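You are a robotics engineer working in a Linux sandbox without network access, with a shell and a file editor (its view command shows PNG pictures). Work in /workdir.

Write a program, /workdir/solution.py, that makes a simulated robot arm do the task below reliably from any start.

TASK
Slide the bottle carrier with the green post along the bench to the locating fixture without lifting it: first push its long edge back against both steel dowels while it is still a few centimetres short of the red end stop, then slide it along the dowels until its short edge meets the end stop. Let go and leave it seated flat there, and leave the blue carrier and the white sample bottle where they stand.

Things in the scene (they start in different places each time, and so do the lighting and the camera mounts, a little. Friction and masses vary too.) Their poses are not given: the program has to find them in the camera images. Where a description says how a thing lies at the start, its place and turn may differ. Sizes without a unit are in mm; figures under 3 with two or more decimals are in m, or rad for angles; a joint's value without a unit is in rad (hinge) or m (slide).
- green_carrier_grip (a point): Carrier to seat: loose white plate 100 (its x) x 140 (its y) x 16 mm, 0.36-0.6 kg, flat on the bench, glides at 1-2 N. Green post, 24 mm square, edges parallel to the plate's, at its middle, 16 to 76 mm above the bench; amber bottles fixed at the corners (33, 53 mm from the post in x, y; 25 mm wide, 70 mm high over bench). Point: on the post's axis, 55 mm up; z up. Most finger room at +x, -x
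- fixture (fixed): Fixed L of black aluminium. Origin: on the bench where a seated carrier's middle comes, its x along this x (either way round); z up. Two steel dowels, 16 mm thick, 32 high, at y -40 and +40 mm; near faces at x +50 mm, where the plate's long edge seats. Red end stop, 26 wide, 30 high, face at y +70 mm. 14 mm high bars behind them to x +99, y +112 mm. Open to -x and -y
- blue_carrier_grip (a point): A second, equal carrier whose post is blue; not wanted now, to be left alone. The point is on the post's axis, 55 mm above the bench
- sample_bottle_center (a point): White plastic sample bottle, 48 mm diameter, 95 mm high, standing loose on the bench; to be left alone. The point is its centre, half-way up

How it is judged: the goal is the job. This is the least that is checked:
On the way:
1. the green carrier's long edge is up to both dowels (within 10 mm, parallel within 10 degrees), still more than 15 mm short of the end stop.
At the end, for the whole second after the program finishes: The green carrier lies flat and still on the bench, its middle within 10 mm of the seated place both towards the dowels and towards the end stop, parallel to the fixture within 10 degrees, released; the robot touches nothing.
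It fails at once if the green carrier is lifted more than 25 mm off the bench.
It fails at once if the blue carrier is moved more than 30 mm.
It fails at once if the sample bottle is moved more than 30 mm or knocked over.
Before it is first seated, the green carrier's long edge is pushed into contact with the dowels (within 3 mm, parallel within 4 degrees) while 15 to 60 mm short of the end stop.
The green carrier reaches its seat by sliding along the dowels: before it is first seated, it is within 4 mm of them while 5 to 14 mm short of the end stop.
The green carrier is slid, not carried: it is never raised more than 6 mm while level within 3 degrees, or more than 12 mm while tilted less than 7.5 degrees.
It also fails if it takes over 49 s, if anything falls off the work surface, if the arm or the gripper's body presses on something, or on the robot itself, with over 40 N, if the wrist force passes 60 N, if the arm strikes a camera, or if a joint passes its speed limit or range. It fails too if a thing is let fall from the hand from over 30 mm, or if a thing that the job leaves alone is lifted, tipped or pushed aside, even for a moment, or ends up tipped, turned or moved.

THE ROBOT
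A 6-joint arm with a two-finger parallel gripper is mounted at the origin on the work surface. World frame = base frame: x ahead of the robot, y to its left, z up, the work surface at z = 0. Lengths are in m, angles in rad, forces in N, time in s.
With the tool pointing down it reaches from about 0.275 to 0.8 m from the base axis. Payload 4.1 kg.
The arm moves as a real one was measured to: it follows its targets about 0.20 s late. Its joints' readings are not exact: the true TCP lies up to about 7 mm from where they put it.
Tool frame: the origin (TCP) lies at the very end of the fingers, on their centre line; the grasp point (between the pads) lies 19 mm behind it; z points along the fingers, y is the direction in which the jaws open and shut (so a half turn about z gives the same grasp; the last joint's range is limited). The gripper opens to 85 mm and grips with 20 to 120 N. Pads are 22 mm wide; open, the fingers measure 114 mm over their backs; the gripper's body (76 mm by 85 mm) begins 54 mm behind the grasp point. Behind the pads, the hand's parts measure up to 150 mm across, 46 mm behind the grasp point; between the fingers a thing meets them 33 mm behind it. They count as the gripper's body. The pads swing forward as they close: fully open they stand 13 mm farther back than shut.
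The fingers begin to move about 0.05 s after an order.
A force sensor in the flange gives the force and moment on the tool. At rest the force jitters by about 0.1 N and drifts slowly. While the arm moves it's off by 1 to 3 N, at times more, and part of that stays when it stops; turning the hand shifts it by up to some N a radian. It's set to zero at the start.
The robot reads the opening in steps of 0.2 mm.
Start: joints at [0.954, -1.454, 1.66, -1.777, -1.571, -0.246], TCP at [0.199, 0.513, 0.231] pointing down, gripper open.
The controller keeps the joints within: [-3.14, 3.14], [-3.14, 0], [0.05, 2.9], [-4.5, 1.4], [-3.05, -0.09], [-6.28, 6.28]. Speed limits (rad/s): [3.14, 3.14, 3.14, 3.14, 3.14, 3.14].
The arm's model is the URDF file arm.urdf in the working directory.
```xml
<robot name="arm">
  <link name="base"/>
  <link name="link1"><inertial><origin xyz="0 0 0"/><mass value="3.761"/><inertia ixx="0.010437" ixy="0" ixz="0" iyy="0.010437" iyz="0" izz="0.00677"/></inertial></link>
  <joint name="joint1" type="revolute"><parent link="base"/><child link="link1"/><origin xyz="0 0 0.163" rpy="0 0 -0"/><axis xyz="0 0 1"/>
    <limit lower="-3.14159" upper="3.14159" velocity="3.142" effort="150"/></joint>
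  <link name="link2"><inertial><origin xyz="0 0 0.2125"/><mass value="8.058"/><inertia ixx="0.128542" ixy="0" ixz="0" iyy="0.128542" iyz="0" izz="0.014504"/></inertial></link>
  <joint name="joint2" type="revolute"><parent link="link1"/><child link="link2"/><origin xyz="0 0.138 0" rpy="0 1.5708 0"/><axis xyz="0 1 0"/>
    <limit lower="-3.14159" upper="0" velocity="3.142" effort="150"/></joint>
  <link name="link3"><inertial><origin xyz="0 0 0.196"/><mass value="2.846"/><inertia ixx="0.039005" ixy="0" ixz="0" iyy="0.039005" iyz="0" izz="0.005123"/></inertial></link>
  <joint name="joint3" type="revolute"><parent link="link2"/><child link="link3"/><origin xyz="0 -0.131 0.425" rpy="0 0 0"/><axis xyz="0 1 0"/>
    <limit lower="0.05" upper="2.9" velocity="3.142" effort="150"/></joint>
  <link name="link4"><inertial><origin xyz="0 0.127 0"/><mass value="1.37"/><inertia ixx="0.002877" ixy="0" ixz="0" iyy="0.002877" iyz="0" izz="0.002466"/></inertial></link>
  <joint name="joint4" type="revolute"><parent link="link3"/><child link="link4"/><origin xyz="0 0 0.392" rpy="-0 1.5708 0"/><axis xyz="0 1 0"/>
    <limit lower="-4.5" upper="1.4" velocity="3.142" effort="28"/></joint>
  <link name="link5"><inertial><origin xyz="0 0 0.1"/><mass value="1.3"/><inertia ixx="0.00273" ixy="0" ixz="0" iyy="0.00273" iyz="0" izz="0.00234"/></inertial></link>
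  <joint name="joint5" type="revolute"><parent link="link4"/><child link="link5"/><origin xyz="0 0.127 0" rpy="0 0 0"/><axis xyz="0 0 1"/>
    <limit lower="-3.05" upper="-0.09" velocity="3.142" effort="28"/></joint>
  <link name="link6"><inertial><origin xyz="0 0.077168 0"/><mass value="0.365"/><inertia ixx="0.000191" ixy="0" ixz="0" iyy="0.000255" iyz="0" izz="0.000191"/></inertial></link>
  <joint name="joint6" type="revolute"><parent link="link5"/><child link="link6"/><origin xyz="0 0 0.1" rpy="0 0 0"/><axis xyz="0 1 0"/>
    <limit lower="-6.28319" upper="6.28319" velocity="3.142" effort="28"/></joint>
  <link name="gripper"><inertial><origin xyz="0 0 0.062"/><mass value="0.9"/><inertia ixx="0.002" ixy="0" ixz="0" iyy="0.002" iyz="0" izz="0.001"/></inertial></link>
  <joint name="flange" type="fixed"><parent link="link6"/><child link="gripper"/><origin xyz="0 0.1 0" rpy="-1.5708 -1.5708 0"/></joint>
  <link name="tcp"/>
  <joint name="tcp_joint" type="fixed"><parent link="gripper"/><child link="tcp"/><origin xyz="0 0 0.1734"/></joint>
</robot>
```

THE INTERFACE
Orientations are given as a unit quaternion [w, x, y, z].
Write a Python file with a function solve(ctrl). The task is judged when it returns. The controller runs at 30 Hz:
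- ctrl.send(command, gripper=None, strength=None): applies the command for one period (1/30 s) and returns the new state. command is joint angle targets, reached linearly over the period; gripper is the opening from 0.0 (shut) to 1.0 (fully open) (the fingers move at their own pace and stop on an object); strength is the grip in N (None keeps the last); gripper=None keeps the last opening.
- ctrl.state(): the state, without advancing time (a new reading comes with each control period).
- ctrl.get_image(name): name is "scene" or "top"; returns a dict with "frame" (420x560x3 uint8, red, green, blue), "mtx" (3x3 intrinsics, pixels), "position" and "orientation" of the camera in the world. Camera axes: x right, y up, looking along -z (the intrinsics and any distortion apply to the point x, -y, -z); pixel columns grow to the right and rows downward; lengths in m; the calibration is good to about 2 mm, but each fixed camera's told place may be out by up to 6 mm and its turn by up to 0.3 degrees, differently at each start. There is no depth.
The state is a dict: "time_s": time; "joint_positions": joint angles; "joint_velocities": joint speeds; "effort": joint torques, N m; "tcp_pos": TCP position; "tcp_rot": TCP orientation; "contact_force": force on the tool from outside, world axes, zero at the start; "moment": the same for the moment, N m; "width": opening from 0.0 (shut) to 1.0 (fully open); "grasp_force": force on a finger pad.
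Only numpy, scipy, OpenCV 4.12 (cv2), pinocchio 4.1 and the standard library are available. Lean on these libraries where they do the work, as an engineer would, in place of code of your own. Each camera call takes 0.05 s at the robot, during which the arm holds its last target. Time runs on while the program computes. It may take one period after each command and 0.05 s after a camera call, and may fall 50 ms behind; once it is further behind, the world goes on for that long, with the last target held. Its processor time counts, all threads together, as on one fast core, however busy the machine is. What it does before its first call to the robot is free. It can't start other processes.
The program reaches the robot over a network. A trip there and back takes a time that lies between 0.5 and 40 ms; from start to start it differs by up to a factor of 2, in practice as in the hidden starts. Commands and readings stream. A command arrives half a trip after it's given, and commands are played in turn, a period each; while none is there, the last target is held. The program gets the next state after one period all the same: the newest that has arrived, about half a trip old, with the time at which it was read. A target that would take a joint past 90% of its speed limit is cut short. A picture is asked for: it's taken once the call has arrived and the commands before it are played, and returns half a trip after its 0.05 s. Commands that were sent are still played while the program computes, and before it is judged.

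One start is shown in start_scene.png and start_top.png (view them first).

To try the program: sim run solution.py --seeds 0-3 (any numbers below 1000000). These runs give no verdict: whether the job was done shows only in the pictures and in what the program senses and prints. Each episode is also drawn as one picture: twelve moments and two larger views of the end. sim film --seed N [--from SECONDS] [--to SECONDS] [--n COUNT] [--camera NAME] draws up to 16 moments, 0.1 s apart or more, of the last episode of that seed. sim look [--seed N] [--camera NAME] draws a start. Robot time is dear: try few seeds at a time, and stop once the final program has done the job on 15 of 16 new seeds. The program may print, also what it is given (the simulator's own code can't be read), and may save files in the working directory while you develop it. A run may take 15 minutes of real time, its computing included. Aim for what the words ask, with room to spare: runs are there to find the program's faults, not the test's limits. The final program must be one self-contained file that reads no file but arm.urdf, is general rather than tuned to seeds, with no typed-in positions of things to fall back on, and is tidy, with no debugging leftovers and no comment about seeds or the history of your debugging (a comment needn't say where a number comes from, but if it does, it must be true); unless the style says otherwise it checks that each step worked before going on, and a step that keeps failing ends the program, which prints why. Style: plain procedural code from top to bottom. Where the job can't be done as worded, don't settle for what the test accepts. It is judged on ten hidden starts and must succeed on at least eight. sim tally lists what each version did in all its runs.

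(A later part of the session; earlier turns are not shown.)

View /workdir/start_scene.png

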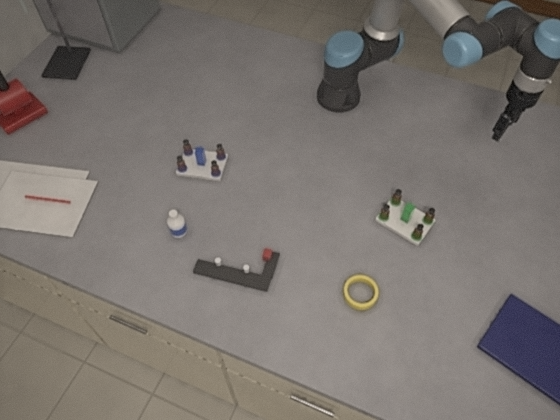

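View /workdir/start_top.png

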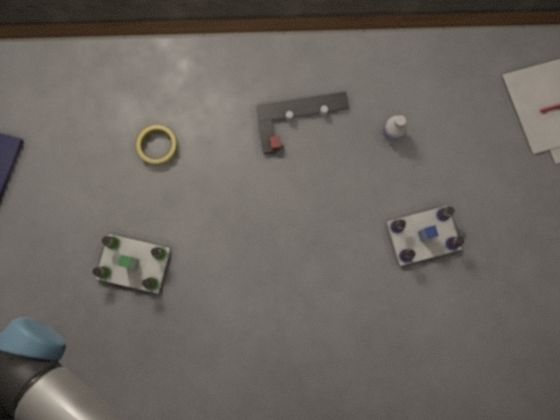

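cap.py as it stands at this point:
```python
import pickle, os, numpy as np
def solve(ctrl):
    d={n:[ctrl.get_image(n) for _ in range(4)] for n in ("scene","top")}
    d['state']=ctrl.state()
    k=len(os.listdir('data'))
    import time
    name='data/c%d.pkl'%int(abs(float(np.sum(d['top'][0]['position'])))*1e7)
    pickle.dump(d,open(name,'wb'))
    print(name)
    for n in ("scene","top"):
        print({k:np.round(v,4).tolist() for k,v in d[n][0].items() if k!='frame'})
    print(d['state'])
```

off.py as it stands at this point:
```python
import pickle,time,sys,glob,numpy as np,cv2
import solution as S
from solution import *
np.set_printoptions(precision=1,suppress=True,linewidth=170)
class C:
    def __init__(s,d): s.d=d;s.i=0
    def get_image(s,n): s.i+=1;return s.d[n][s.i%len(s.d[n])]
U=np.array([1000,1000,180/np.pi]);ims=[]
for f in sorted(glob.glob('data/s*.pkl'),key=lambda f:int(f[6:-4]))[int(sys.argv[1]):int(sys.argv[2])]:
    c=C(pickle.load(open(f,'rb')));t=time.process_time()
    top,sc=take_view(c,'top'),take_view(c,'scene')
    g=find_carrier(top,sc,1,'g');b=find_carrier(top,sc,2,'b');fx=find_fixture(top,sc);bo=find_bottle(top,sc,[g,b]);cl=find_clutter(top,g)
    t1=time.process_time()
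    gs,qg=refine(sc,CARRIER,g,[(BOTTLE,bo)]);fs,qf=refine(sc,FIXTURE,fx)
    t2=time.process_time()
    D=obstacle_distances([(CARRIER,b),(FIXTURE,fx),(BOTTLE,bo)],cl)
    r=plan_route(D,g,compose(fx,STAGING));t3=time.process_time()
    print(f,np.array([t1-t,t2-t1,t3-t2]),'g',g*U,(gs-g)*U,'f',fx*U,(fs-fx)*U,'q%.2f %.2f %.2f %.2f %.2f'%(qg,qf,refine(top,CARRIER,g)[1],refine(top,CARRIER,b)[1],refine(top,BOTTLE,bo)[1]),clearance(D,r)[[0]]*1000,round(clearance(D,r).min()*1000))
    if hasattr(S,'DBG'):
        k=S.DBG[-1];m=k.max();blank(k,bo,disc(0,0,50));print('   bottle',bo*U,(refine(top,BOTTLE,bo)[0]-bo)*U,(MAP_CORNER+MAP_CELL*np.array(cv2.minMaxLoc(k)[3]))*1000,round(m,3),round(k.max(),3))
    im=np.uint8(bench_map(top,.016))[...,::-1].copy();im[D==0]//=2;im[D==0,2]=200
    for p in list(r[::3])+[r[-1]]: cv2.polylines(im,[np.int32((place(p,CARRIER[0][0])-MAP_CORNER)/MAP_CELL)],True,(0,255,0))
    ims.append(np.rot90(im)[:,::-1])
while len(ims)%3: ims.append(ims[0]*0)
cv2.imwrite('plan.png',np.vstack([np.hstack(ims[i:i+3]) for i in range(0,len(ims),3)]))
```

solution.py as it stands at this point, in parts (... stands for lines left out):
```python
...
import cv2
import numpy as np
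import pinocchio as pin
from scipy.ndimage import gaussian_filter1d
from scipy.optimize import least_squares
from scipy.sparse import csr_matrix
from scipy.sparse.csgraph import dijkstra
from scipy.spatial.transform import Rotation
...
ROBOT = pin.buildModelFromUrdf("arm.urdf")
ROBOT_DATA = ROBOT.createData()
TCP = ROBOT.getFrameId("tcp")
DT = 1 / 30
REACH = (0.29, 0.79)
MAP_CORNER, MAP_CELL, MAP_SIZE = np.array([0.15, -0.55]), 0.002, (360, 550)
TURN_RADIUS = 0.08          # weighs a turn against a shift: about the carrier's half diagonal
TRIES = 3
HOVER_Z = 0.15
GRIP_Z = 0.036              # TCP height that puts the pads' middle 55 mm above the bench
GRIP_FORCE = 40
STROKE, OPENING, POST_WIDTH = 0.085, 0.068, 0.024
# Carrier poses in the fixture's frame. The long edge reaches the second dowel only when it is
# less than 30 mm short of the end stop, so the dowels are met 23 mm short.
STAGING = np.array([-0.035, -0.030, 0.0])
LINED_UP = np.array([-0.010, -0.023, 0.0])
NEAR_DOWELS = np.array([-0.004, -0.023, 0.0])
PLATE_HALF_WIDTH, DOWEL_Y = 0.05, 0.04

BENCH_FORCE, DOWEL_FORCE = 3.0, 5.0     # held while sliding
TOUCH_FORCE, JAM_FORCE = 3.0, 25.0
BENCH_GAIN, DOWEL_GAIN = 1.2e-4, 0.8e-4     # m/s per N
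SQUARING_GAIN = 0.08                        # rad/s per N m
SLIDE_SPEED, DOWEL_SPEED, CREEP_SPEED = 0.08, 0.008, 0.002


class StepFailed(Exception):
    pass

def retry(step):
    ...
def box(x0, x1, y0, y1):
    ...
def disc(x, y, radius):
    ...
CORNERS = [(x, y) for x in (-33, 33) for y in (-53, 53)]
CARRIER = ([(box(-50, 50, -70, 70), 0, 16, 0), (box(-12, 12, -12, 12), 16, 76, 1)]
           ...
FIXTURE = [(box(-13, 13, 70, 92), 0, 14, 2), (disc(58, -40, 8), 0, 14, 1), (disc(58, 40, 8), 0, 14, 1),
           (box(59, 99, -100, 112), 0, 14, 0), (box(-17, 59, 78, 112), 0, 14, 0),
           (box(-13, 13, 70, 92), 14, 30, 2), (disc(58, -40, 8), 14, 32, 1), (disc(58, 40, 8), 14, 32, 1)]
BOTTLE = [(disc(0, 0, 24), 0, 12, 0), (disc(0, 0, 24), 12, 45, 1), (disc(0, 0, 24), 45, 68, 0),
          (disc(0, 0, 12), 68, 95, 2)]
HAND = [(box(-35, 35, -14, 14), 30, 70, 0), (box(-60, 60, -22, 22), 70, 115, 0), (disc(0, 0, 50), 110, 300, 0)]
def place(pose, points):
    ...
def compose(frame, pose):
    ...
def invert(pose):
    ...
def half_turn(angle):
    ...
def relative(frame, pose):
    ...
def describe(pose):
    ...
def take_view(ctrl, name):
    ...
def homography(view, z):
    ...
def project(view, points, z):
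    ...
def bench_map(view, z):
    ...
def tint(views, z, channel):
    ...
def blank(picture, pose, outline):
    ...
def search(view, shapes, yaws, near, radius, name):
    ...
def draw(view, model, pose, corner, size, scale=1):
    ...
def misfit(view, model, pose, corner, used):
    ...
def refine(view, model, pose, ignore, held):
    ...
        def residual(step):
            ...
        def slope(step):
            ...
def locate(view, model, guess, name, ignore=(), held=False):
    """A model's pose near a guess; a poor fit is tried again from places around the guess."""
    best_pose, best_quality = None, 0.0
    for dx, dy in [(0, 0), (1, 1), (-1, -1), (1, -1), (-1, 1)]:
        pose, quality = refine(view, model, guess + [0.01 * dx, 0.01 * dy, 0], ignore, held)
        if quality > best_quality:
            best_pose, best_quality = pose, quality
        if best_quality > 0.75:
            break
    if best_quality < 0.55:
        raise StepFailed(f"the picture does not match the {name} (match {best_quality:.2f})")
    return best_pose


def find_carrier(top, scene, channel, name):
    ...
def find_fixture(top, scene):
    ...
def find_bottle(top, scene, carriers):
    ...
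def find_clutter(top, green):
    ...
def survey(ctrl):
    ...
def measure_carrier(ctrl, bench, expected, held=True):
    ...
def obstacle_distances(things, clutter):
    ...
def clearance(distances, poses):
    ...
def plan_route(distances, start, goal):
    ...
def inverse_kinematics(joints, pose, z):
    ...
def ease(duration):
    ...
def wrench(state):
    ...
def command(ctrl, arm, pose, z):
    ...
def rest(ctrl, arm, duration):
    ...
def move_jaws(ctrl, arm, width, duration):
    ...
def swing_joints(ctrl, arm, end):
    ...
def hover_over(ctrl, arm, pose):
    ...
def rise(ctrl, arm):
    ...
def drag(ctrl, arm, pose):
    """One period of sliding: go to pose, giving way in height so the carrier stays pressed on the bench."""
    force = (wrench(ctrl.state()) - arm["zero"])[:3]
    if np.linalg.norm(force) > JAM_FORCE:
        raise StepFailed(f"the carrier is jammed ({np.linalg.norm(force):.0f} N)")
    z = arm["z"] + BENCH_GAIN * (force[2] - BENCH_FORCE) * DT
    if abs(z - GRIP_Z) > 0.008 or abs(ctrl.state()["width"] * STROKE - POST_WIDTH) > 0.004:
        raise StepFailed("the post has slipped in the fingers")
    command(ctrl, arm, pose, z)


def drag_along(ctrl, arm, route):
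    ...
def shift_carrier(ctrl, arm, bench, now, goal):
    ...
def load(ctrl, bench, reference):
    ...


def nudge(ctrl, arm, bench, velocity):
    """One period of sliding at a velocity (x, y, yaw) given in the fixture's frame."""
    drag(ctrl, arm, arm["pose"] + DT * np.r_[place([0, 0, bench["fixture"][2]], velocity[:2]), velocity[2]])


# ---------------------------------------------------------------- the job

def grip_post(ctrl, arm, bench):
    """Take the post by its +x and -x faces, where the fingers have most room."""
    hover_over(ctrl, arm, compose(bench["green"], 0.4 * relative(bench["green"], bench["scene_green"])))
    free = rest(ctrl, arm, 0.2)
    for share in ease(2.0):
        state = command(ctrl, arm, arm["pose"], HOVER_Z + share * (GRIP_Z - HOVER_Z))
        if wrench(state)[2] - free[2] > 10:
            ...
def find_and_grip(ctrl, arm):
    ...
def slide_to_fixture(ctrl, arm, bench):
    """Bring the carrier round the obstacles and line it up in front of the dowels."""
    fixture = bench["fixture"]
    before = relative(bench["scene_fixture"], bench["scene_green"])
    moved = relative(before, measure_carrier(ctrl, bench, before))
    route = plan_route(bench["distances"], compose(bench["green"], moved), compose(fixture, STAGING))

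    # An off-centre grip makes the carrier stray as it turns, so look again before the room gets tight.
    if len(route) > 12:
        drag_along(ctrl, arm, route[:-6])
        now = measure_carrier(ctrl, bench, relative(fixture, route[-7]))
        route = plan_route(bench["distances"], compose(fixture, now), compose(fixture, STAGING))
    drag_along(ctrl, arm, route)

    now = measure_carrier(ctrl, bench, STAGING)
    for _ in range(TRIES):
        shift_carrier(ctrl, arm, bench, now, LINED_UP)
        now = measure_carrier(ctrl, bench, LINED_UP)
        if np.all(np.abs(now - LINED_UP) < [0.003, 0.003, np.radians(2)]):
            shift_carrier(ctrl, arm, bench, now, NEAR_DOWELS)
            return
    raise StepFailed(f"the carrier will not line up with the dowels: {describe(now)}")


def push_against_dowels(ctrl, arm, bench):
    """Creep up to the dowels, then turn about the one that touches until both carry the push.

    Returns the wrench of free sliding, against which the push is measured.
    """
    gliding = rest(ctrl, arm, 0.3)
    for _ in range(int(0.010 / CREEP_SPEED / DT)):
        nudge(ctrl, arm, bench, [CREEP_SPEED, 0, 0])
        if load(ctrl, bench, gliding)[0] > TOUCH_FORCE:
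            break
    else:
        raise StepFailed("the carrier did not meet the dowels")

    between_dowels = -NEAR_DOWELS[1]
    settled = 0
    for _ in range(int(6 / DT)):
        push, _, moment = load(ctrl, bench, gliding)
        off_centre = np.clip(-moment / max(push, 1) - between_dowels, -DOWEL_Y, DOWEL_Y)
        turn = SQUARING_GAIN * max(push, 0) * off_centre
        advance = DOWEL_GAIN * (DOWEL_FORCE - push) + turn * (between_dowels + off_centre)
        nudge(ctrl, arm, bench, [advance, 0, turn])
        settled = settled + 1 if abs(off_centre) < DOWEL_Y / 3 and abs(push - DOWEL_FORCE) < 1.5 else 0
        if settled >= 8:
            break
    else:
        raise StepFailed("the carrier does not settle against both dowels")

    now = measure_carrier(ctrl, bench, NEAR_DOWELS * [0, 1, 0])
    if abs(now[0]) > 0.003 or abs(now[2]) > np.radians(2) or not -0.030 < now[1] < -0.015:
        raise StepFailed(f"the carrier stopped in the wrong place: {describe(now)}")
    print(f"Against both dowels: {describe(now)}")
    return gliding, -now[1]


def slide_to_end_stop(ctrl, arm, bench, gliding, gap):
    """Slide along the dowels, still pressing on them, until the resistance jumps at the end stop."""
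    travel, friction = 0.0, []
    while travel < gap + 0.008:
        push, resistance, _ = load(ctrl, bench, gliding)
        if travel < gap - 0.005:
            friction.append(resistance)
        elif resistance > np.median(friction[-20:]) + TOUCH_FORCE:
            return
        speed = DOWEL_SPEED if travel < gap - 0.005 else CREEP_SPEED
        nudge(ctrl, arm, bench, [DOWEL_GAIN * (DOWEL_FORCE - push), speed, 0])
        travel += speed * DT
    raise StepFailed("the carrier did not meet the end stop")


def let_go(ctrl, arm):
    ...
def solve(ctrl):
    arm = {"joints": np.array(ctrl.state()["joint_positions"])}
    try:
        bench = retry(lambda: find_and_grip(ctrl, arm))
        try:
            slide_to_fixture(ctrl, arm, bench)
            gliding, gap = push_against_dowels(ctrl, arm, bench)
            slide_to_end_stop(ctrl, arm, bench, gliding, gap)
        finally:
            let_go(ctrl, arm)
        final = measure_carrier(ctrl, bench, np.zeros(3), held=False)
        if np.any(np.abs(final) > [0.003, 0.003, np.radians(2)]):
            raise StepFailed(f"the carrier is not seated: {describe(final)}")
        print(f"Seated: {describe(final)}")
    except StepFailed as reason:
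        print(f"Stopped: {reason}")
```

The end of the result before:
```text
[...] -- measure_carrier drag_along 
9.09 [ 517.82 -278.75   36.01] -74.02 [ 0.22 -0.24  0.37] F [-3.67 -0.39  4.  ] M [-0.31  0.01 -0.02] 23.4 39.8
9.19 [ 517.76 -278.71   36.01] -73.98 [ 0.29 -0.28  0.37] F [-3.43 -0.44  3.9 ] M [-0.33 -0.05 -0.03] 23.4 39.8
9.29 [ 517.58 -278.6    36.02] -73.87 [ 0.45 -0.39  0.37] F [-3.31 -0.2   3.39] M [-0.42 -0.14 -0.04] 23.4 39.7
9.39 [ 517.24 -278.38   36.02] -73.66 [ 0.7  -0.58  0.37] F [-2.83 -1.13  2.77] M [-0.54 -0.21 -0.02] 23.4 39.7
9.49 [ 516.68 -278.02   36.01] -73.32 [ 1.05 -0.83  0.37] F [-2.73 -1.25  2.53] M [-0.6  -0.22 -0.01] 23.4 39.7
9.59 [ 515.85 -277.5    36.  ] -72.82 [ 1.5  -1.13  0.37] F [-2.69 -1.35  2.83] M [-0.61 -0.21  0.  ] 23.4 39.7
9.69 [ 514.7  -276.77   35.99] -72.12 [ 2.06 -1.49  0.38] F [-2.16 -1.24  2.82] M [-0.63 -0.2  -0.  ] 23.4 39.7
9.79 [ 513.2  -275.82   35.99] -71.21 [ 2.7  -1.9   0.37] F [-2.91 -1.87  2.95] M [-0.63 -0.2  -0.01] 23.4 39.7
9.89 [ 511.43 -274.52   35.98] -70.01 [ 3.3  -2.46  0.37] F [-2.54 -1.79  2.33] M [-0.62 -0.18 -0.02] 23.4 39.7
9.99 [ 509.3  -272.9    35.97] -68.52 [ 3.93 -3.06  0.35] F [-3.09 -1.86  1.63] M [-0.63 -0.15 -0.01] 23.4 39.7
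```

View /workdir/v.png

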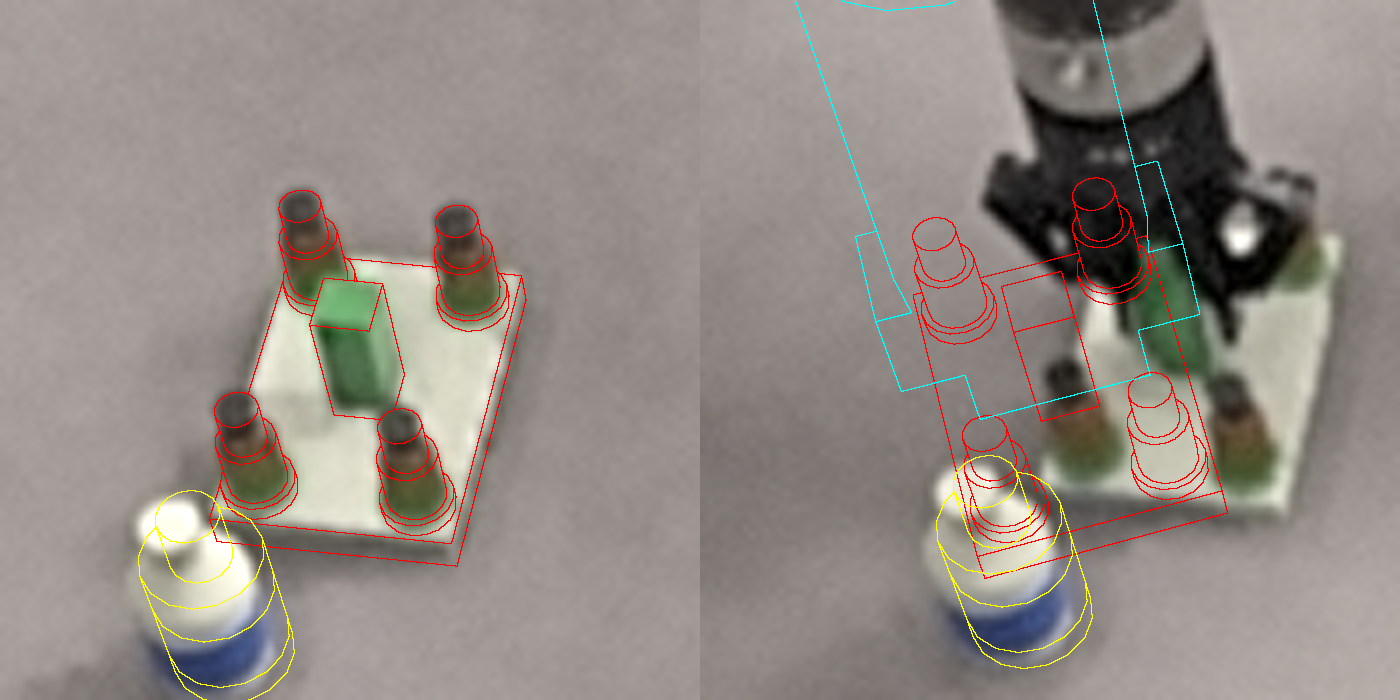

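```bash
cd /workdir; cat > he.py <<'E'
import pickle,cv2,numpy as np,sys
from solution import *
for f in sys.argv[1:]:
  log,ims,marks=pickle.load(open(f,'rb'))
  class C:
    it=iter(ims)
    def get_image(s,n): return next(s.it)[2]
  b=survey(C());print(f,{k:describe(b[k]) for k in('green','scene_green','fixture','scene_fixture')})
  for k in range(6,len(ims)-3,3):
    if ims[k][0]!='scene':continue
    C.it=iter(ims[k:]);v=take_view(C(),'scene');st=log[ims[k][1]-1][1]
    R=Rotation.from_quat(np.roll(st['tcp_rot'],-1)).as_matrix();h=np.r_[st['tcp_pos'][:2],np.arctan2(R[1,1],R[0,1])]
    p=locate(v,CARRIER,h,'c',b['scene_things'],True);print('  ',describe(h),'|',describe(p-h))
E
python he.py logs/*.pkl
```

```text
logs/r15183793.pkl {'green': 'x 512.8 mm, y -276.8 mm, yaw 105.9 deg', 'scene_green': 'x 525.3 mm, y -281.7 mm, yaw 106.1 deg', 'fixture': 'x 539.4 mm, y 158.1 mm, yaw 10.1 deg', 'scene_fixture': 'x 548.6 mm, y 151.3 mm, yaw 10.4 deg'}
   x 518.1 mm, y -279.0 mm, yaw -74.0 deg | x 3.9 mm, y 10.3 mm, yaw -0.2 deg
   x 502.4 mm, y 71.0 mm, yaw 10.7 deg | x 4.7 mm, y 2.3 mm, yaw 1.1 deg
   x 515.0 mm, y 113.0 mm, yaw 9.1 deg | x 4.3 mm, y 1.8 mm, yaw 1.0 deg
   x 538.6 mm, y 125.0 mm, yaw 9.4 deg | x 4.3 mm, y 1.9 mm, yaw 1.2 deg
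   x 550.6 mm, y 127.3 mm, yaw 9.1 deg | x 3.2 mm, y 1.8 mm, yaw 1.3 deg
logs/r15312374.pkl {'green': 'x 512.6 mm, y 190.7 mm, yaw 121.5 deg', 'scene_green': 'x 513.5 mm, y 188.2 mm, yaw 122.0 deg', 'fixture': 'x 567.6 mm, y -17.8 mm, yaw -5.1 deg', 'scene_fixture': 'x 569.7 mm, y -21.9 mm, yaw -4.6 deg'}
   x 513.0 mm, y 189.7 mm, yaw -58.3 deg | x 0.4 mm, y -0.6 mm, yaw -0.7 deg
   x 513.2 mm, y 189.7 mm, yaw -58.3 deg | x -0.6 mm, y 0.6 mm, yaw -0.3 deg
   x 540.7 mm, y -44.8 mm, yaw -4.9 deg | x -0.4 mm, y 2.6 mm, yaw 0.5 deg
   x 560.3 mm, y -46.6 mm, yaw -5.1 deg | x -1.2 mm, y 2.4 mm, yaw 0.5 deg
   x 569.0 mm, y -47.1 mm, yaw -5.1 deg | x -1.8 mm, y 2.3 mm, yaw 0.4 deg
logs/r15520734.pkl {'green': 'x 549.9 mm, y -259.6 mm, yaw 64.5 deg', 'scene_green': 'x 547.2 mm, y -249.8 mm, yaw 64.7 deg', 'fixture': 'x 713.4 mm, y 27.9 mm, yaw -9.5 deg', 'scene_fixture': 'x 705.4 mm, y 34.5 mm, yaw -9.4 deg'}
   x 549.0 mm, y -255.9 mm, yaw -115.4 deg | x -1.5 mm, y 11.5 mm, yaw 1.3 deg
   x 643.3 mm, y -56.2 mm, yaw 170.6 deg | x 0.7 mm, y 11.9 mm, yaw 1.2 deg
   x 665.2 mm, y -1.8 mm, yaw 169.8 deg | x -0.3 mm, y 11.6 mm, yaw 0.6 deg
   x 691.8 mm, y 2.0 mm, yaw 170.0 deg | x -0.1 mm, y 11.6 mm, yaw 0.7 deg
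   x 704.0 mm, y 0.2 mm, yaw 169.6 deg | x -0.0 mm, y 10.8 mm, yaw 1.5 deg
```

```bash
cd /workdir; python - <<'E'
s=open('solution.py').read()
def rep(a,b):
    global s
    assert a in s,a
    s=s.replace(a,b)
rep('''        if quality > best_quality:
            best_pose''','''        strayed = np.linalg.norm((pose - guess)[:2]) > 0.035 or abs(pose[2] - guess[2]) > np.radians(12)
        if quality > best_quality and not strayed:
            best_pose''')
rep("best_quality < 0.55","best_quality < 0.62")
rep('''    moved = relative(before, measure_carrier(ctrl, bench, before))
    route = plan_route(bench["distances"], compose(bench["green"], moved), compose(fixture, STAGING))''',
'''    now = relative(fixture, bench["green"]) + measure_carrier(ctrl, bench, before) - before
    route = plan_route(bench["distances"], compose(fixture, now), compose(fixture, STAGING))''')
rep("BENCH_FORCE, DOWEL_FORCE = 3.0, 5.0 ","BENCH_FORCE, DOWEL_FORCE = 3.0, 7.0 ")
rep("JAM_FORCE = 3.0, 25.0","JAM_FORCE = 3.0, 30.0")
rep("BENCH_GAIN, DOWEL_GAIN = 1.2e-4, 0.8e-4     # m/s per N\nSQUARING_GAIN = 0.08                        #","FORCE_GAIN = 1.2e-4                     # m/s per N\nSQUARING_GAIN = 0.08                    #")
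rep("BENCH_GAIN","FORCE_GAIN")
rep("[0.003, 0.003, np.radians(2)]):\n            raise","[0.004, 0.004, np.radians(2)]):\n            raise")
rep('''

# ---------------------------------------------------------------- the job''','''

def lean_on_dowels(ctrl, arm, bench, gliding, gap, speed):
    """One period of pressing on the dowels, gap short of the end stop, while moving along them at speed.

    If one dowel carries most of the push, the carrier turns about it towards the other. Returns the
    push, how far it acts from midway between the dowels, and the resistance along them.
    """
    push, resistance, moment = load(ctrl, bench, gliding)
    off_centre = np.clip(-moment / max(push, 1) - gap, -DOWEL_Y, DOWEL_Y)
    turn = SQUARING_GAIN * max(push, 0) * off_centre
    advance = FORCE_GAIN * (DOWEL_FORCE - push) + turn * (gap + off_centre)
    nudge(ctrl, arm, bench, [advance, speed - turn * PLATE_HALF_WIDTH, turn])
    return push, off_centre, resistance


# ---------------------------------------------------------------- the job''')
a=s.index("    between_dowels = ");b=s.index("        if settled >= 8")
s=s[:a]+'''    settled = 0
    for _ in range(int(7 / DT)):
        push, off_centre, _ = lean_on_dowels(ctrl, arm, bench, gliding, -NEAR_DOWELS[1], 0)
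        settled = settled + 1 if abs(off_centre) < DOWEL_Y / 4 and abs(push - DOWEL_FORCE) < 2 else 0
'''+s[b:]
rep("abs(now[0]) > 0.003 or","abs(now[0]) > 0.005 or")
rep("Creep up to the dowels, then turn about the one that touches until both carry the push.\n\n    Returns the wrench of free sliding, against which the push is measured.","Creep up to the dowels and square up until both carry the push.\n\n    Returns the wrench of free sliding, against which the push is measured, and the gap to the end stop.")
a=s.index("    travel, friction = ");b=s.index('    raise StepFailed("the carrier did not meet the end stop")')
s=s[:a]+'''    friction = []
    while gap > -0.008:
        creeping = gap < 0.005
        speed = CREEP_SPEED if creeping else DOWEL_SPEED
        push, _, resistance = lean_on_dowels(ctrl, arm, bench, gliding, gap, speed)
        gap -= speed * DT
        if not creeping:
            friction.append(resistance)
        elif resistance > np.median(friction[-20:]) + TOUCH_FORCE:
            if push < 0:
                raise StepFailed("the carrier has come off the dowels")
            return
'''+s[b:]
open('solution.py','w').write(s)
E
cat > dev_off.py <<'E'
exec(open('dev.py').read())
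_h=hover_over
def hover_over(ctrl,arm,pose): _h(ctrl,arm,compose(pose,np.array([0,.013,0])))
E
sim run dev_off.py --seeds 3; sim run dev_off.py --seeds 6
sed -i 's/range(4)/range(3)/; /print({k/d; /print(d\[/d; /for n in ("scene","top"):$/d' cap.py; sim run cap.py --seeds 12-35 | grep data/ > caps.txt; i=12; for f in $(cat caps.txt); do mv $f data/s$i.pkl; i=$((i+1)); done
sed -i 's/refine(sc,CARRIER,g,\[(BOTTLE,bo)\])/refine(sc,CARRIER,g,[(BOTTLE,bo)],False)/; s/refine(sc,FIXTURE,fx)/refine(sc,FIXTURE,fx,(),False)/; s/refine(top,CARRIER,g)/refine(top,CARRIER,g,(),False)/; s/refine(top,CARRIER,b)/refine(top,CARRIER,b,(),False)/; s/refine(top,BOTTLE,bo)\[1\]/refine(top,FIXTURE,fx,(),False)[1]/' off.py;  OMP_NUM_THREADS=1 python off.py 12 36
```

```text
seed 3: ran (35.02 s, 2.1 s of it while the program computed)
  peaks (forces smoothed over 0.04 s; joint_speed as a share of its limit): {'wrist_N': 13.79, 'joint_speed': 0.37}
  printed:
      t=8.9 seen-exp x 1.5 mm, y 3.3 mm, yaw -0.5 deg q [0.87]
      t=14.1 seen-exp x -9.9 mm, y -13.1 mm, yaw 0.4 deg q [0.84]
      t=16.5 seen-exp x -0.9 mm, y -0.2 mm, yaw 0.1 deg q [0.88]
      t=18.2 seen-exp x -1.5 mm, y -0.1 mm, yaw -0.3 deg q [0.86]
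      t=24.8 seen-exp x 1.8 mm, y 0.3 mm, yaw -0.4 deg q [0.86]
    Against both dowels: x 1.8 mm, y -22.7 mm, yaw -0.4 deg
      t=33.7 seen-exp x 2.4 mm, y 0.7 mm, yaw -0.1 deg q [0.81]
    Seated: x 2.4 mm, y 0.7 mm, yaw -0.1 deg
    LOG logs/r15492152.pkl
seed 3 drawn, picture: /workdir/pics/film_16_3.png
1 run
seed 6: ran (32.84 s, 2.36 s of it while the program computed)
  peaks (forces smoothed over 0.04 s; joint_speed as a share of its limit): {'wrist_N': 12.53, 'joint_speed': 0.34}
  printed:
      t=8.3 seen-exp x 0.5 mm, y 1.5 mm, yaw -0.1 deg q [0.77]
      t=13.6 seen-exp x -9.7 mm, y 7.2 mm, yaw 0.5 deg q [0.86]
      t=15.9 seen-exp x 0.1 mm, y 0.3 mm, yaw -0.1 deg q [0.86]
      t=17.6 seen-exp x -0.2 mm, y 0.2 mm, yaw -0.0 deg q [0.88]
      t=22.6 seen-exp x 0.1 mm, y 0.2 mm, yaw -0.3 deg q [0.92]
    Against both dowels: x 0.1 mm, y -22.8 mm, yaw -0.3 deg
      t=31.5 seen-exp x 0.6 mm, y 0.0 mm, yaw 0.2 deg q [0.8]
    Seated: x 0.6 mm, y 0.0 mm, yaw 0.2 deg
    LOG logs/r15348151.pkl
seed 6 drawn, picture: /workdir/pics/film_17_6.png
1 run
data/s12.pkl [2.4 0.4 0.2] g [ 526.7 -146.8  149.4] [ 8.3 -1.2 -0.3] f [545.8 109.1  -7.6] [ 4.9 -0.9  0.2] q0.79 0.90 0.79 0.87 0.84 [89.9] 22
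data/s13.pkl [2.2 0.5 0.2] g [ 384.1 -204.7  153.2] [-1.9  0.6 -0.1] f [556.4 -35.6  -5.6] [-5.8 -1.6 -0. ] q0.85 0.93 0.87 0.75 0.91 [149.4] 29
data/s14.pkl [2.3 0.4 0.2] g [528.1 387.2 113.1] [ 5.6  0.8 -0.3] f [557.9  72.6   8.3] [3.4 1.1 0.1] q0.86 0.90 0.82 0.86 0.85 [70.] 30
data/s15.pkl [2.4 0.4 0.3] g [532.6 210.1  25.9] [ 3.5  0.9 -0.2] f [675.1 -72.3 -10.7] [0.8 2.  0.1] q0.86 0.89 0.86 0.83 0.85 [52.] 29
data/s16.pkl [2.2 0.6 0.3] g [ 392.  -182.5  172.3] [10.3 14.2 -0. ] f [668.1   9.   -3.6] [ 7.2 14.7  0.3] q0.88 0.86 0.82 0.88 0.87 [229.6] 30
data/s17.pkl [2.4 0.5 0.4] g [407.3 190.9 132. ] [14.2 -5.3  0.6] f [651.2 -84.2  -3.1] [13.9 -6.3  0.4] q0.82 0.86 0.80 0.89 0.93 [183.5] 28
data/s18.pkl [2.2 0.5 0.2] g [409.8 240.7  28.4] [ 6.2  5.4 -0.4] f [646.7  31.3  -9.2] [ 4.1  3.9 -0.2] q0.80 0.87 0.88 0.86 0.91 [170.6] 29
data/s19.pkl [2.6 0.6 0.5] g [437.9 393.1 149.5] [-6.6 -1.9 -0.2] f [659.4  51.4 -10. ] [-7.8 -2.6  0. ] q0.88 0.90 0.90 0.84 0.86 [188.9] 29
data/s20.pkl [2.8 0.7 0.4] g [403.1 330.9  64.7] [ 5.1  2.  -0.1] f [529.6 -36.6   0.5] [1.4 2.1 0.4] q0.85 0.70 0.87 0.80 0.89 [162.7] 29
data/s21.pkl [2.5 0.6 0.4] g [469.2 367.7  36.1] [-4.8 -5.1  0.1] f [628.  -60.6  -9.3] [-6.1 -4.1 -0. ] q0.96 0.96 0.79 0.82 0.82 [159.5] 12
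data/s22.pkl [2.9 0.6 0.4] g [435.2 380.4  34.1] [-4.   6.2 -0. ] f [688.3 -11.7   3.3] [-5.3  7.7  0.1] q0.91 0.95 0.81 0.89 0.84 [139.9] 26
data/s23.pkl [2.6 0.6 0.3] g [ 553.6 -330.4   39.4] [ 0.1 10.3  0.2] f [698.   89.7  -9.5] [-3.1  9.8  0.5] q0.81 0.89 0.84 0.86 0.82 [40.4] 29
data/s24.pkl [2.5 0.6 0.2] g [ 525.9 -177.4   28.7] [ 7.6 -7.7 -0.1] f [602.4 -10.2   0.1] [ 5.3 -7.8 -0.1] q0.86 0.89 0.87 0.82 0.86 [34.8] 30
data/s25.pkl [2.  0.5 0.2] g [ 455.  -256.8   46.1] [ 3.2  0.1 -0.2] f [552.7 -61.5  -3.2] [ 4.2 -0.4 -0.1] q0.83 0.90 0.81 0.77 0.81 [120.4] 30
data/s26.pkl [2.3 0.7 0.5] g [398.7 316.7  89.7] [8.  5.6 0.2] f [644.7 -79.6   4.7] [10.6  7.1  0.4] q0.82 0.85 0.85 0.88 0.94 [186.] 30
data/s27.pkl [2.6 0.5 0.3] g [ 472.6 -330.   128.7] [ 4.6 11.3 -0. ] f [602.1  78.5  -4.1] [2.3 6.9 0.1] q0.82 0.88 0.85 0.88 0.79 [105.1] 30
data/s28.pkl [2.5 0.7 0.2] g [ 517.2 -244.3  129.5] [ 2.3  3.8 -0.4] f [554.1  31.1 -10.7] [2.2 2.7 0. ] q0.81 0.86 0.85 0.84 0.80 [37.2] 29
data/s29.pkl [2.9 0.6 0.2] g [ 534.6 -254.9   51. ] [ 8.  -3.2 -0.3] f [536.3 -54.6  -5.1] [ 7.4 -2.5 -0.6] q0.88 0.90 0.88 0.82 0.87 [46.4] 30
data/s30.pkl [2.5 0.6 0.3] g [571.6 389.9  80.3] [10.5  4.8 -0.5] f [562.7 -82.3   2.3] [ 5.4  4.1 -0.3] q0.86 0.90 0.88 0.84 0.85 [89.5] 22
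data/s31.pkl [2.3 0.5 0.4] g [ 523.5 -362.8   58.1] [-6.9 -4.6  0.6] f [699.9  51.4  -0.8] [-1.9  2.  -0.3] q0.80 0.54 0.79 0.87 0.89 [39.5] 30
data/s32.pkl [2.7 0.6 0.3] g [391.8 201.9  59.6] [-4.1 -9.9 -0.2] f [565.1 -17.9  -4.1] [ -6.4 -11.6  -0.2] q0.81 0.88 0.75 0.85 0.91 [123.5] 24
data/s33.pkl [2.5 0.4 0.4] g [ 375.2 -323.8  107.3] [-0.7  3.3 -0.1] f [702.3  79.5  -5.6] [-2.7  0.6 -0.4] q0.90 0.85 0.92 0.90 0.93 [150.7] 30
data/s34.pkl [2.9 0.6 0.2] g [509.5 162.3 133.7] [4.2 2.6 0.2] f [617.5 -88.5   3.2] [3.4 2.3 0.4] q0.83 0.87 0.85 0.81 0.81 [80.] 10
Traceback (most recent call last):
  File "/workdir/off.py", line 17, in <module>
    r=plan_route(D,g,compose(fx,STAGING));t3=time.process_time()
  File "/workdir/solution.py", line 373, in plan_route
    raise StepFailed("there is no clear route to the fixture")
solution.StepFailed: there is no clear route to the fixture
```

```bash
cd /workdir; cat > off2.py <<'E'
import pickle,time,sys,glob,numpy as np,cv2
import solution as S
from solution import *
class C:
    def __init__(s,d): s.d=d;s.i=0
    def get_image(s,n): s.i+=1;return s.d[n][s.i%len(s.d[n])]
ims=[]
for i in sys.argv[1:]:
    c=C(pickle.load(open(f'data/s{i}.pkl','rb')));top=take_view(c,'top');sc=take_view(c,'scene')
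    im=np.uint8(bench_map(top,.016))[...,::-1].copy()
    try:
        b=survey(c);D=b['distances'];im[D==0]//=2;im[D==0,2]=200
        goal=compose(b['fixture'],STAGING);print(i,'goal',clearance(D,goal[None]),clearance(D,compose(b['fixture'],LINED_UP)[None]))
        r=plan_route(D,b['green'],goal);print(clearance(D,r).min())
        for p in list(r[::3])+[r[-1]]: cv2.polylines(im,[np.int32((place(p,CARRIER[0][0])-MAP_CORNER)/MAP_CELL)],True,(0,255,0))
    except StepFailed as e: print(i,e)
    ims+=[np.rot90(im)[:,::-1],np.rot90(np.uint8(bench_map(sc,.016))[...,::-1])[:,::-1]]
while len(ims)%4: ims.append(ims[0]*0)
cv2.imwrite('plan.png',np.vstack([np.hstack(ims[i:i+4]) for i in range(0,len(ims),4)]))
E
OMP_NUM_THREADS=1 python off2.py 21 34 35 31 20 30 12 32
```

View /workdir/plan.png

```text
21 goal [0.0123938] [0.0087876]
0.012393800541758537
34 goal [0.028] [0.01]
0.010393800213932991
35 goal [0.] [0.]
35 there is no clear route to the fixture
31 goal [0.03] [0.01]
0.030000001192092896
20 goal [0.03] [0.01]
0.02877519652247429
30 goal [0.022] [0.01]
0.02196899987757206
12 goal [0.0223938] [0.0099938]
0.02239380031824112
32 goal [0.0291814] [0.01]
0.024381399154663086
```

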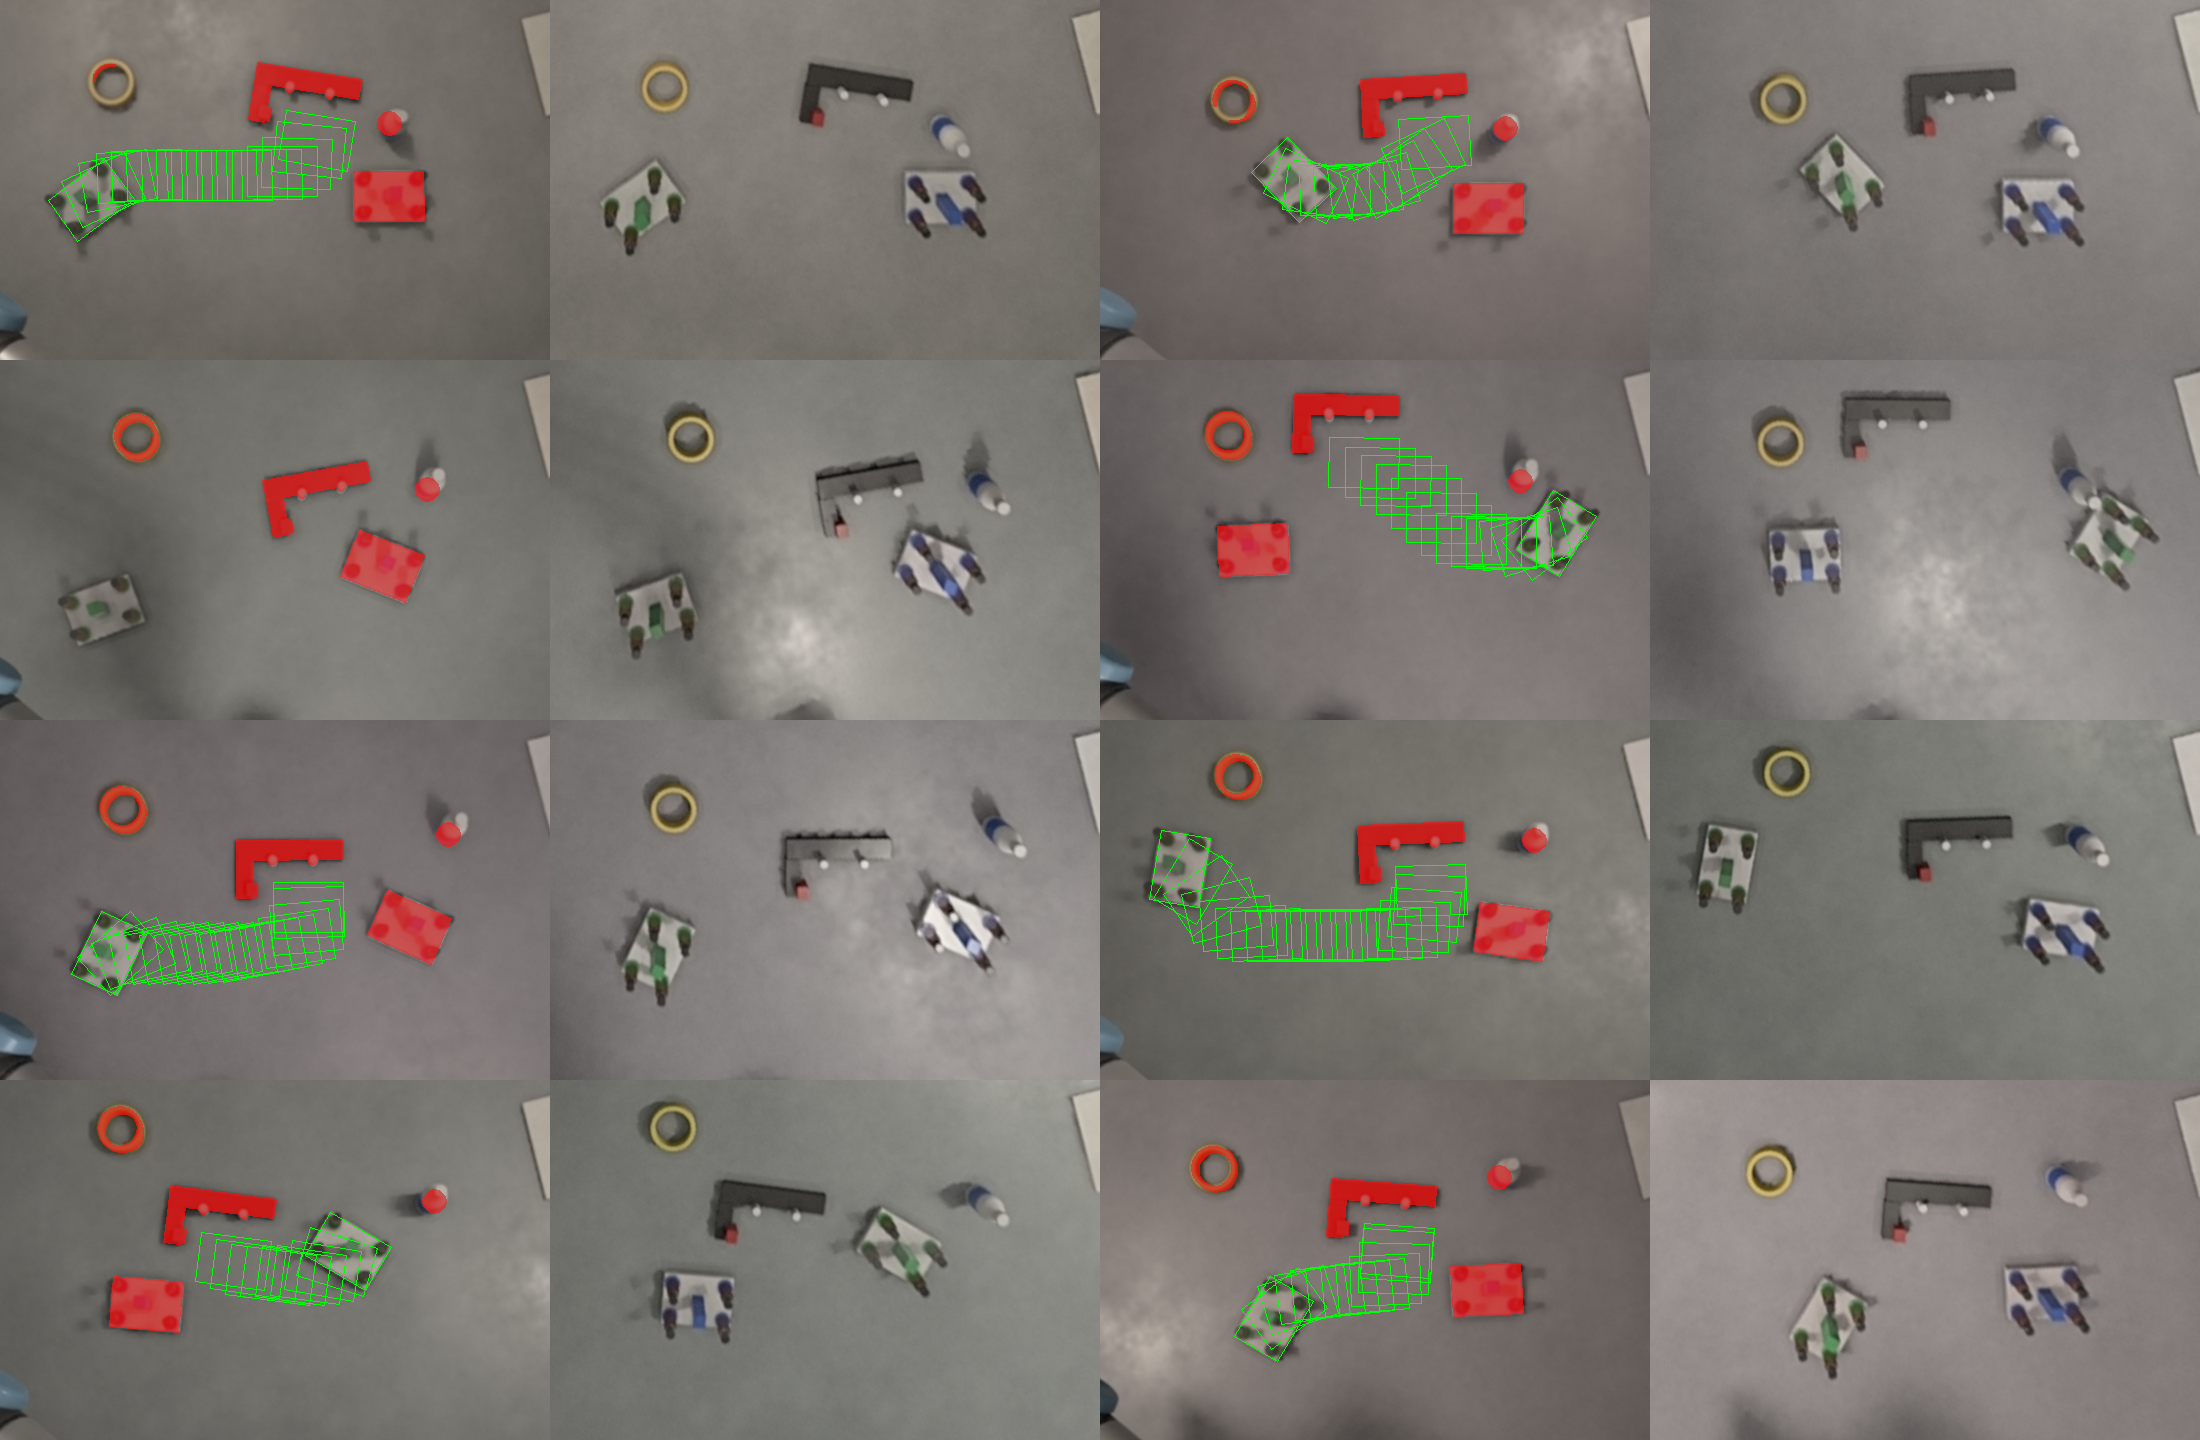

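```bash
cd /workdir; cat > room.py <<'E'
import pickle,sys,numpy as np,cv2
import solution as S
from solution import *
from scipy import ndimage
class C:
    def __init__(s,d): s.d=d;s.i=0
    def get_image(s,n): s.i+=1;return s.d[n][s.i%len(s.d[n])]
def sd(P,pose,h):
    d=P-pose[...,None,:2];c,s=np.cos(pose[...,2])[...,None],np.sin(pose[...,2])[...,None]
    q=np.abs(np.stack([d[...,0]*c+d[...,1]*s,-d[...,0]*s+d[...,1]*c],-1))-h
    return (np.linalg.norm(np.maximum(q,0),axis=-1)+np.minimum(q.max(-1),0)).min(-1)
def rim(o,n): return np.linspace(o,np.roll(o,1,0),n,endpoint=False).reshape(-1,2)
B={}
for i in range(36):
    c=C(pickle.load(open(f'data/s{i}.pkl','rb')));b=survey(c);B[i]=b
    F=b['scene_fixture'];bl=relative(F,b['scene_things'][1][1]);bo=relative(F,b['scene_things'][2][1])
    P=place(bl,rim(CARRIER[0][0],40))
    print(i,'blue',describe(bl),'dist %.0f'%(1000*np.hypot(*bl[:2])),'bottle',np.round(bo[:2]*1000),'room',np.round(1000*sd(P,np.array([[0,0,0],[0,-.017,0],[0,-.023,0],[-.035,-.03,0]]),np.array([.05,.07])),1))
pickle.dump(B,open('B.pkl','wb'))
E
OMP_NUM_THREADS=1 python room.py
```

```text
0 blue x -236.8 mm, y 219.5 mm, yaw -13.7 deg dist 323 bottle [  16. -237.] room [169.8 177.5 180.5 155.9]
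1 blue x -92.6 mm, y 155.3 mm, yaw -10.4 deg dist 181 bottle [  24. -439.] room [ 9.6 25.2 31.  37.4]
2 blue x -247.8 mm, y 224.7 mm, yaw 2.3 deg dist 335 bottle [  19. -277.] room [169.1 178.4 181.9 160.5]
3 blue x -36.1 mm, y 250.9 mm, yaw -16.2 deg dist 254 bottle [ 147. -275.] room [ 99.8 116.8 122.8 129.8]
4 blue x -217.5 mm, y 322.8 mm, yaw 6.9 deg dist 389 bottle [ 102. -161.] room [218.7 233.6 238.9 231.6]
5 blue x -138.9 mm, y -251.4 mm, yaw -7.1 deg dist 287 bottle [ 126. -188.] room [122.  105.7  99.9  86.9]
6 blue x -59.9 mm, y -262.8 mm, yaw 25.0 deg dist 270 bottle [ 143. -225.] room [108.2  91.2  85.2  78.2]
7 blue x -252.1 mm, y 209.8 mm, yaw -0.6 deg dist 328 bottle [  89. -324.] room [167.7 175.4 178.5 154. ]
8 blue x -274.0 mm, y -293.5 mm, yaw -30.4 deg dist 402 bottle [ -27. -257.] room [238.  224.8 220.3 193.1]
9 blue x -184.7 mm, y -231.3 mm, yaw -16.4 deg dist 296 bottle [  83. -216.] room [127.4 113.3 108.5  84.6]
10 blue x -200.6 mm, y 222.9 mm, yaw 4.2 deg dist 300 bottle [  83. -267.] room [129.1 141.1 145.6 131.5]
11 blue x -176.0 mm, y -237.3 mm, yaw 15.4 deg dist 295 bottle [ -50. -202.] room [129.4 118.7 115.3  83.4]
12 blue x -143.9 mm, y 129.6 mm, yaw 2.7 deg dist 194 bottle [ 136. -415.] room [40.7 41.7 43.4 22.8]
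13 blue x -195.4 mm, y 352.9 mm, yaw 21.7 deg dist 403 bottle [  84. -183.] room [246.6 262.4 268.  261.6]
14 blue x -121.8 mm, y -299.1 mm, yaw -33.9 deg dist 323 bottle [  47. -398.] room [161.3 146.4 141.3 119.8]
15 blue x -192.9 mm, y -221.4 mm, yaw 5.5 deg dist 294 bottle [  72. -249.] room [126.  116.4 113.5  80. ]
16 blue x -245.3 mm, y 239.9 mm, yaw 22.4 deg dist 343 bottle [  36. -249.] room [174.4 186.9 191.4 177.2]
17 blue x -155.1 mm, y -214.5 mm, yaw -6.0 deg dist 265 bottle [  53. -153.] room [93.4 79.3 74.6 51.8]
18 blue x -103.8 mm, y -347.0 mm, yaw 25.5 deg dist 362 bottle [  53. -293.] room [196.2 179.5 173.7 162.3]
19 blue x -188.6 mm, y -291.4 mm, yaw 4.4 deg dist 347 bottle [  96. -307.] room [175.2 161.1 156.2 131.7]
20 blue x -76.6 mm, y -233.2 mm, yaw -24.3 deg dist 246 bottle [ 108. -312.] room [89.7 74.2 68.8 49.6]
21 blue x -122.5 mm, y -190.7 mm, yaw 9.7 deg dist 227 bottle [  22. -168.] room [55.7 43.8 40.5 13.3]
22 blue x -314.7 mm, y -258.5 mm, yaw -27.6 deg dist 407 bottle [ -28. -267.] room [240.3 230.1 226.7 194.2]
23 blue x -270.4 mm, y 124.9 mm, yaw -3.0 deg dist 298 bottle [  52. -397.] room [173.  173.9 174.2 139.7]
24 blue x -134.8 mm, y 271.6 mm, yaw 2.3 deg dist 303 bottle [  -7. -276.] room [137.5 154.1 160.  163.5]
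25 blue x -191.5 mm, y 260.4 mm, yaw 2.3 deg dist 323 bottle [ 155. -276.] room [151.2 165.3 170.4 161.6]
26 blue x -216.5 mm, y -222.3 mm, yaw -15.2 deg dist 310 bottle [  -2. -191.] room [139.8 128.5 124.8  93.9]
27 blue x -88.2 mm, y 175.3 mm, yaw -29.9 deg dist 196 bottle [  90. -331.] room [35.7 47.2 52.  49.7]
28 blue x -165.7 mm, y 237.0 mm, yaw 22.6 deg dist 289 bottle [ 152. -225.] room [128.6 144.3 149.9 142.9]
29 blue x -130.7 mm, y 311.9 mm, yaw -2.5 deg dist 338 bottle [ 166. -225.] room [173.1 189.8 195.7 199.7]
30 blue x -124.8 mm, y -187.2 mm, yaw -10.4 deg dist 225 bottle [  56. -240.] room [58.8 42.4 36.8 23. ]
31 blue x -213.1 mm, y 187.2 mm, yaw 2.9 deg dist 284 bottle [ -69. -344.] room [120.4 128.3 131.5 109.2]
32 blue x -101.1 mm, y -215.0 mm, yaw 6.8 deg dist 238 bottle [ 125. -224.] room [70.2 53.4 47.5 39.5]
33 blue x -237.3 mm, y 181.2 mm, yaw -5.3 deg dist 299 bottle [ -40. -397.] room [148.6 153.7 155.9 127.9]
34 blue x -172.9 mm, y -130.0 mm, yaw -3.2 deg dist 216 bottle [ -15. -173.] room [69.1 69.1 69.1 34.1]
35 blue x -112.0 mm, y -93.0 mm, yaw -32.0 deg dist 146 bottle [  23. -209.] room [-12.5 -17.5 -17.5 -44. ]
```

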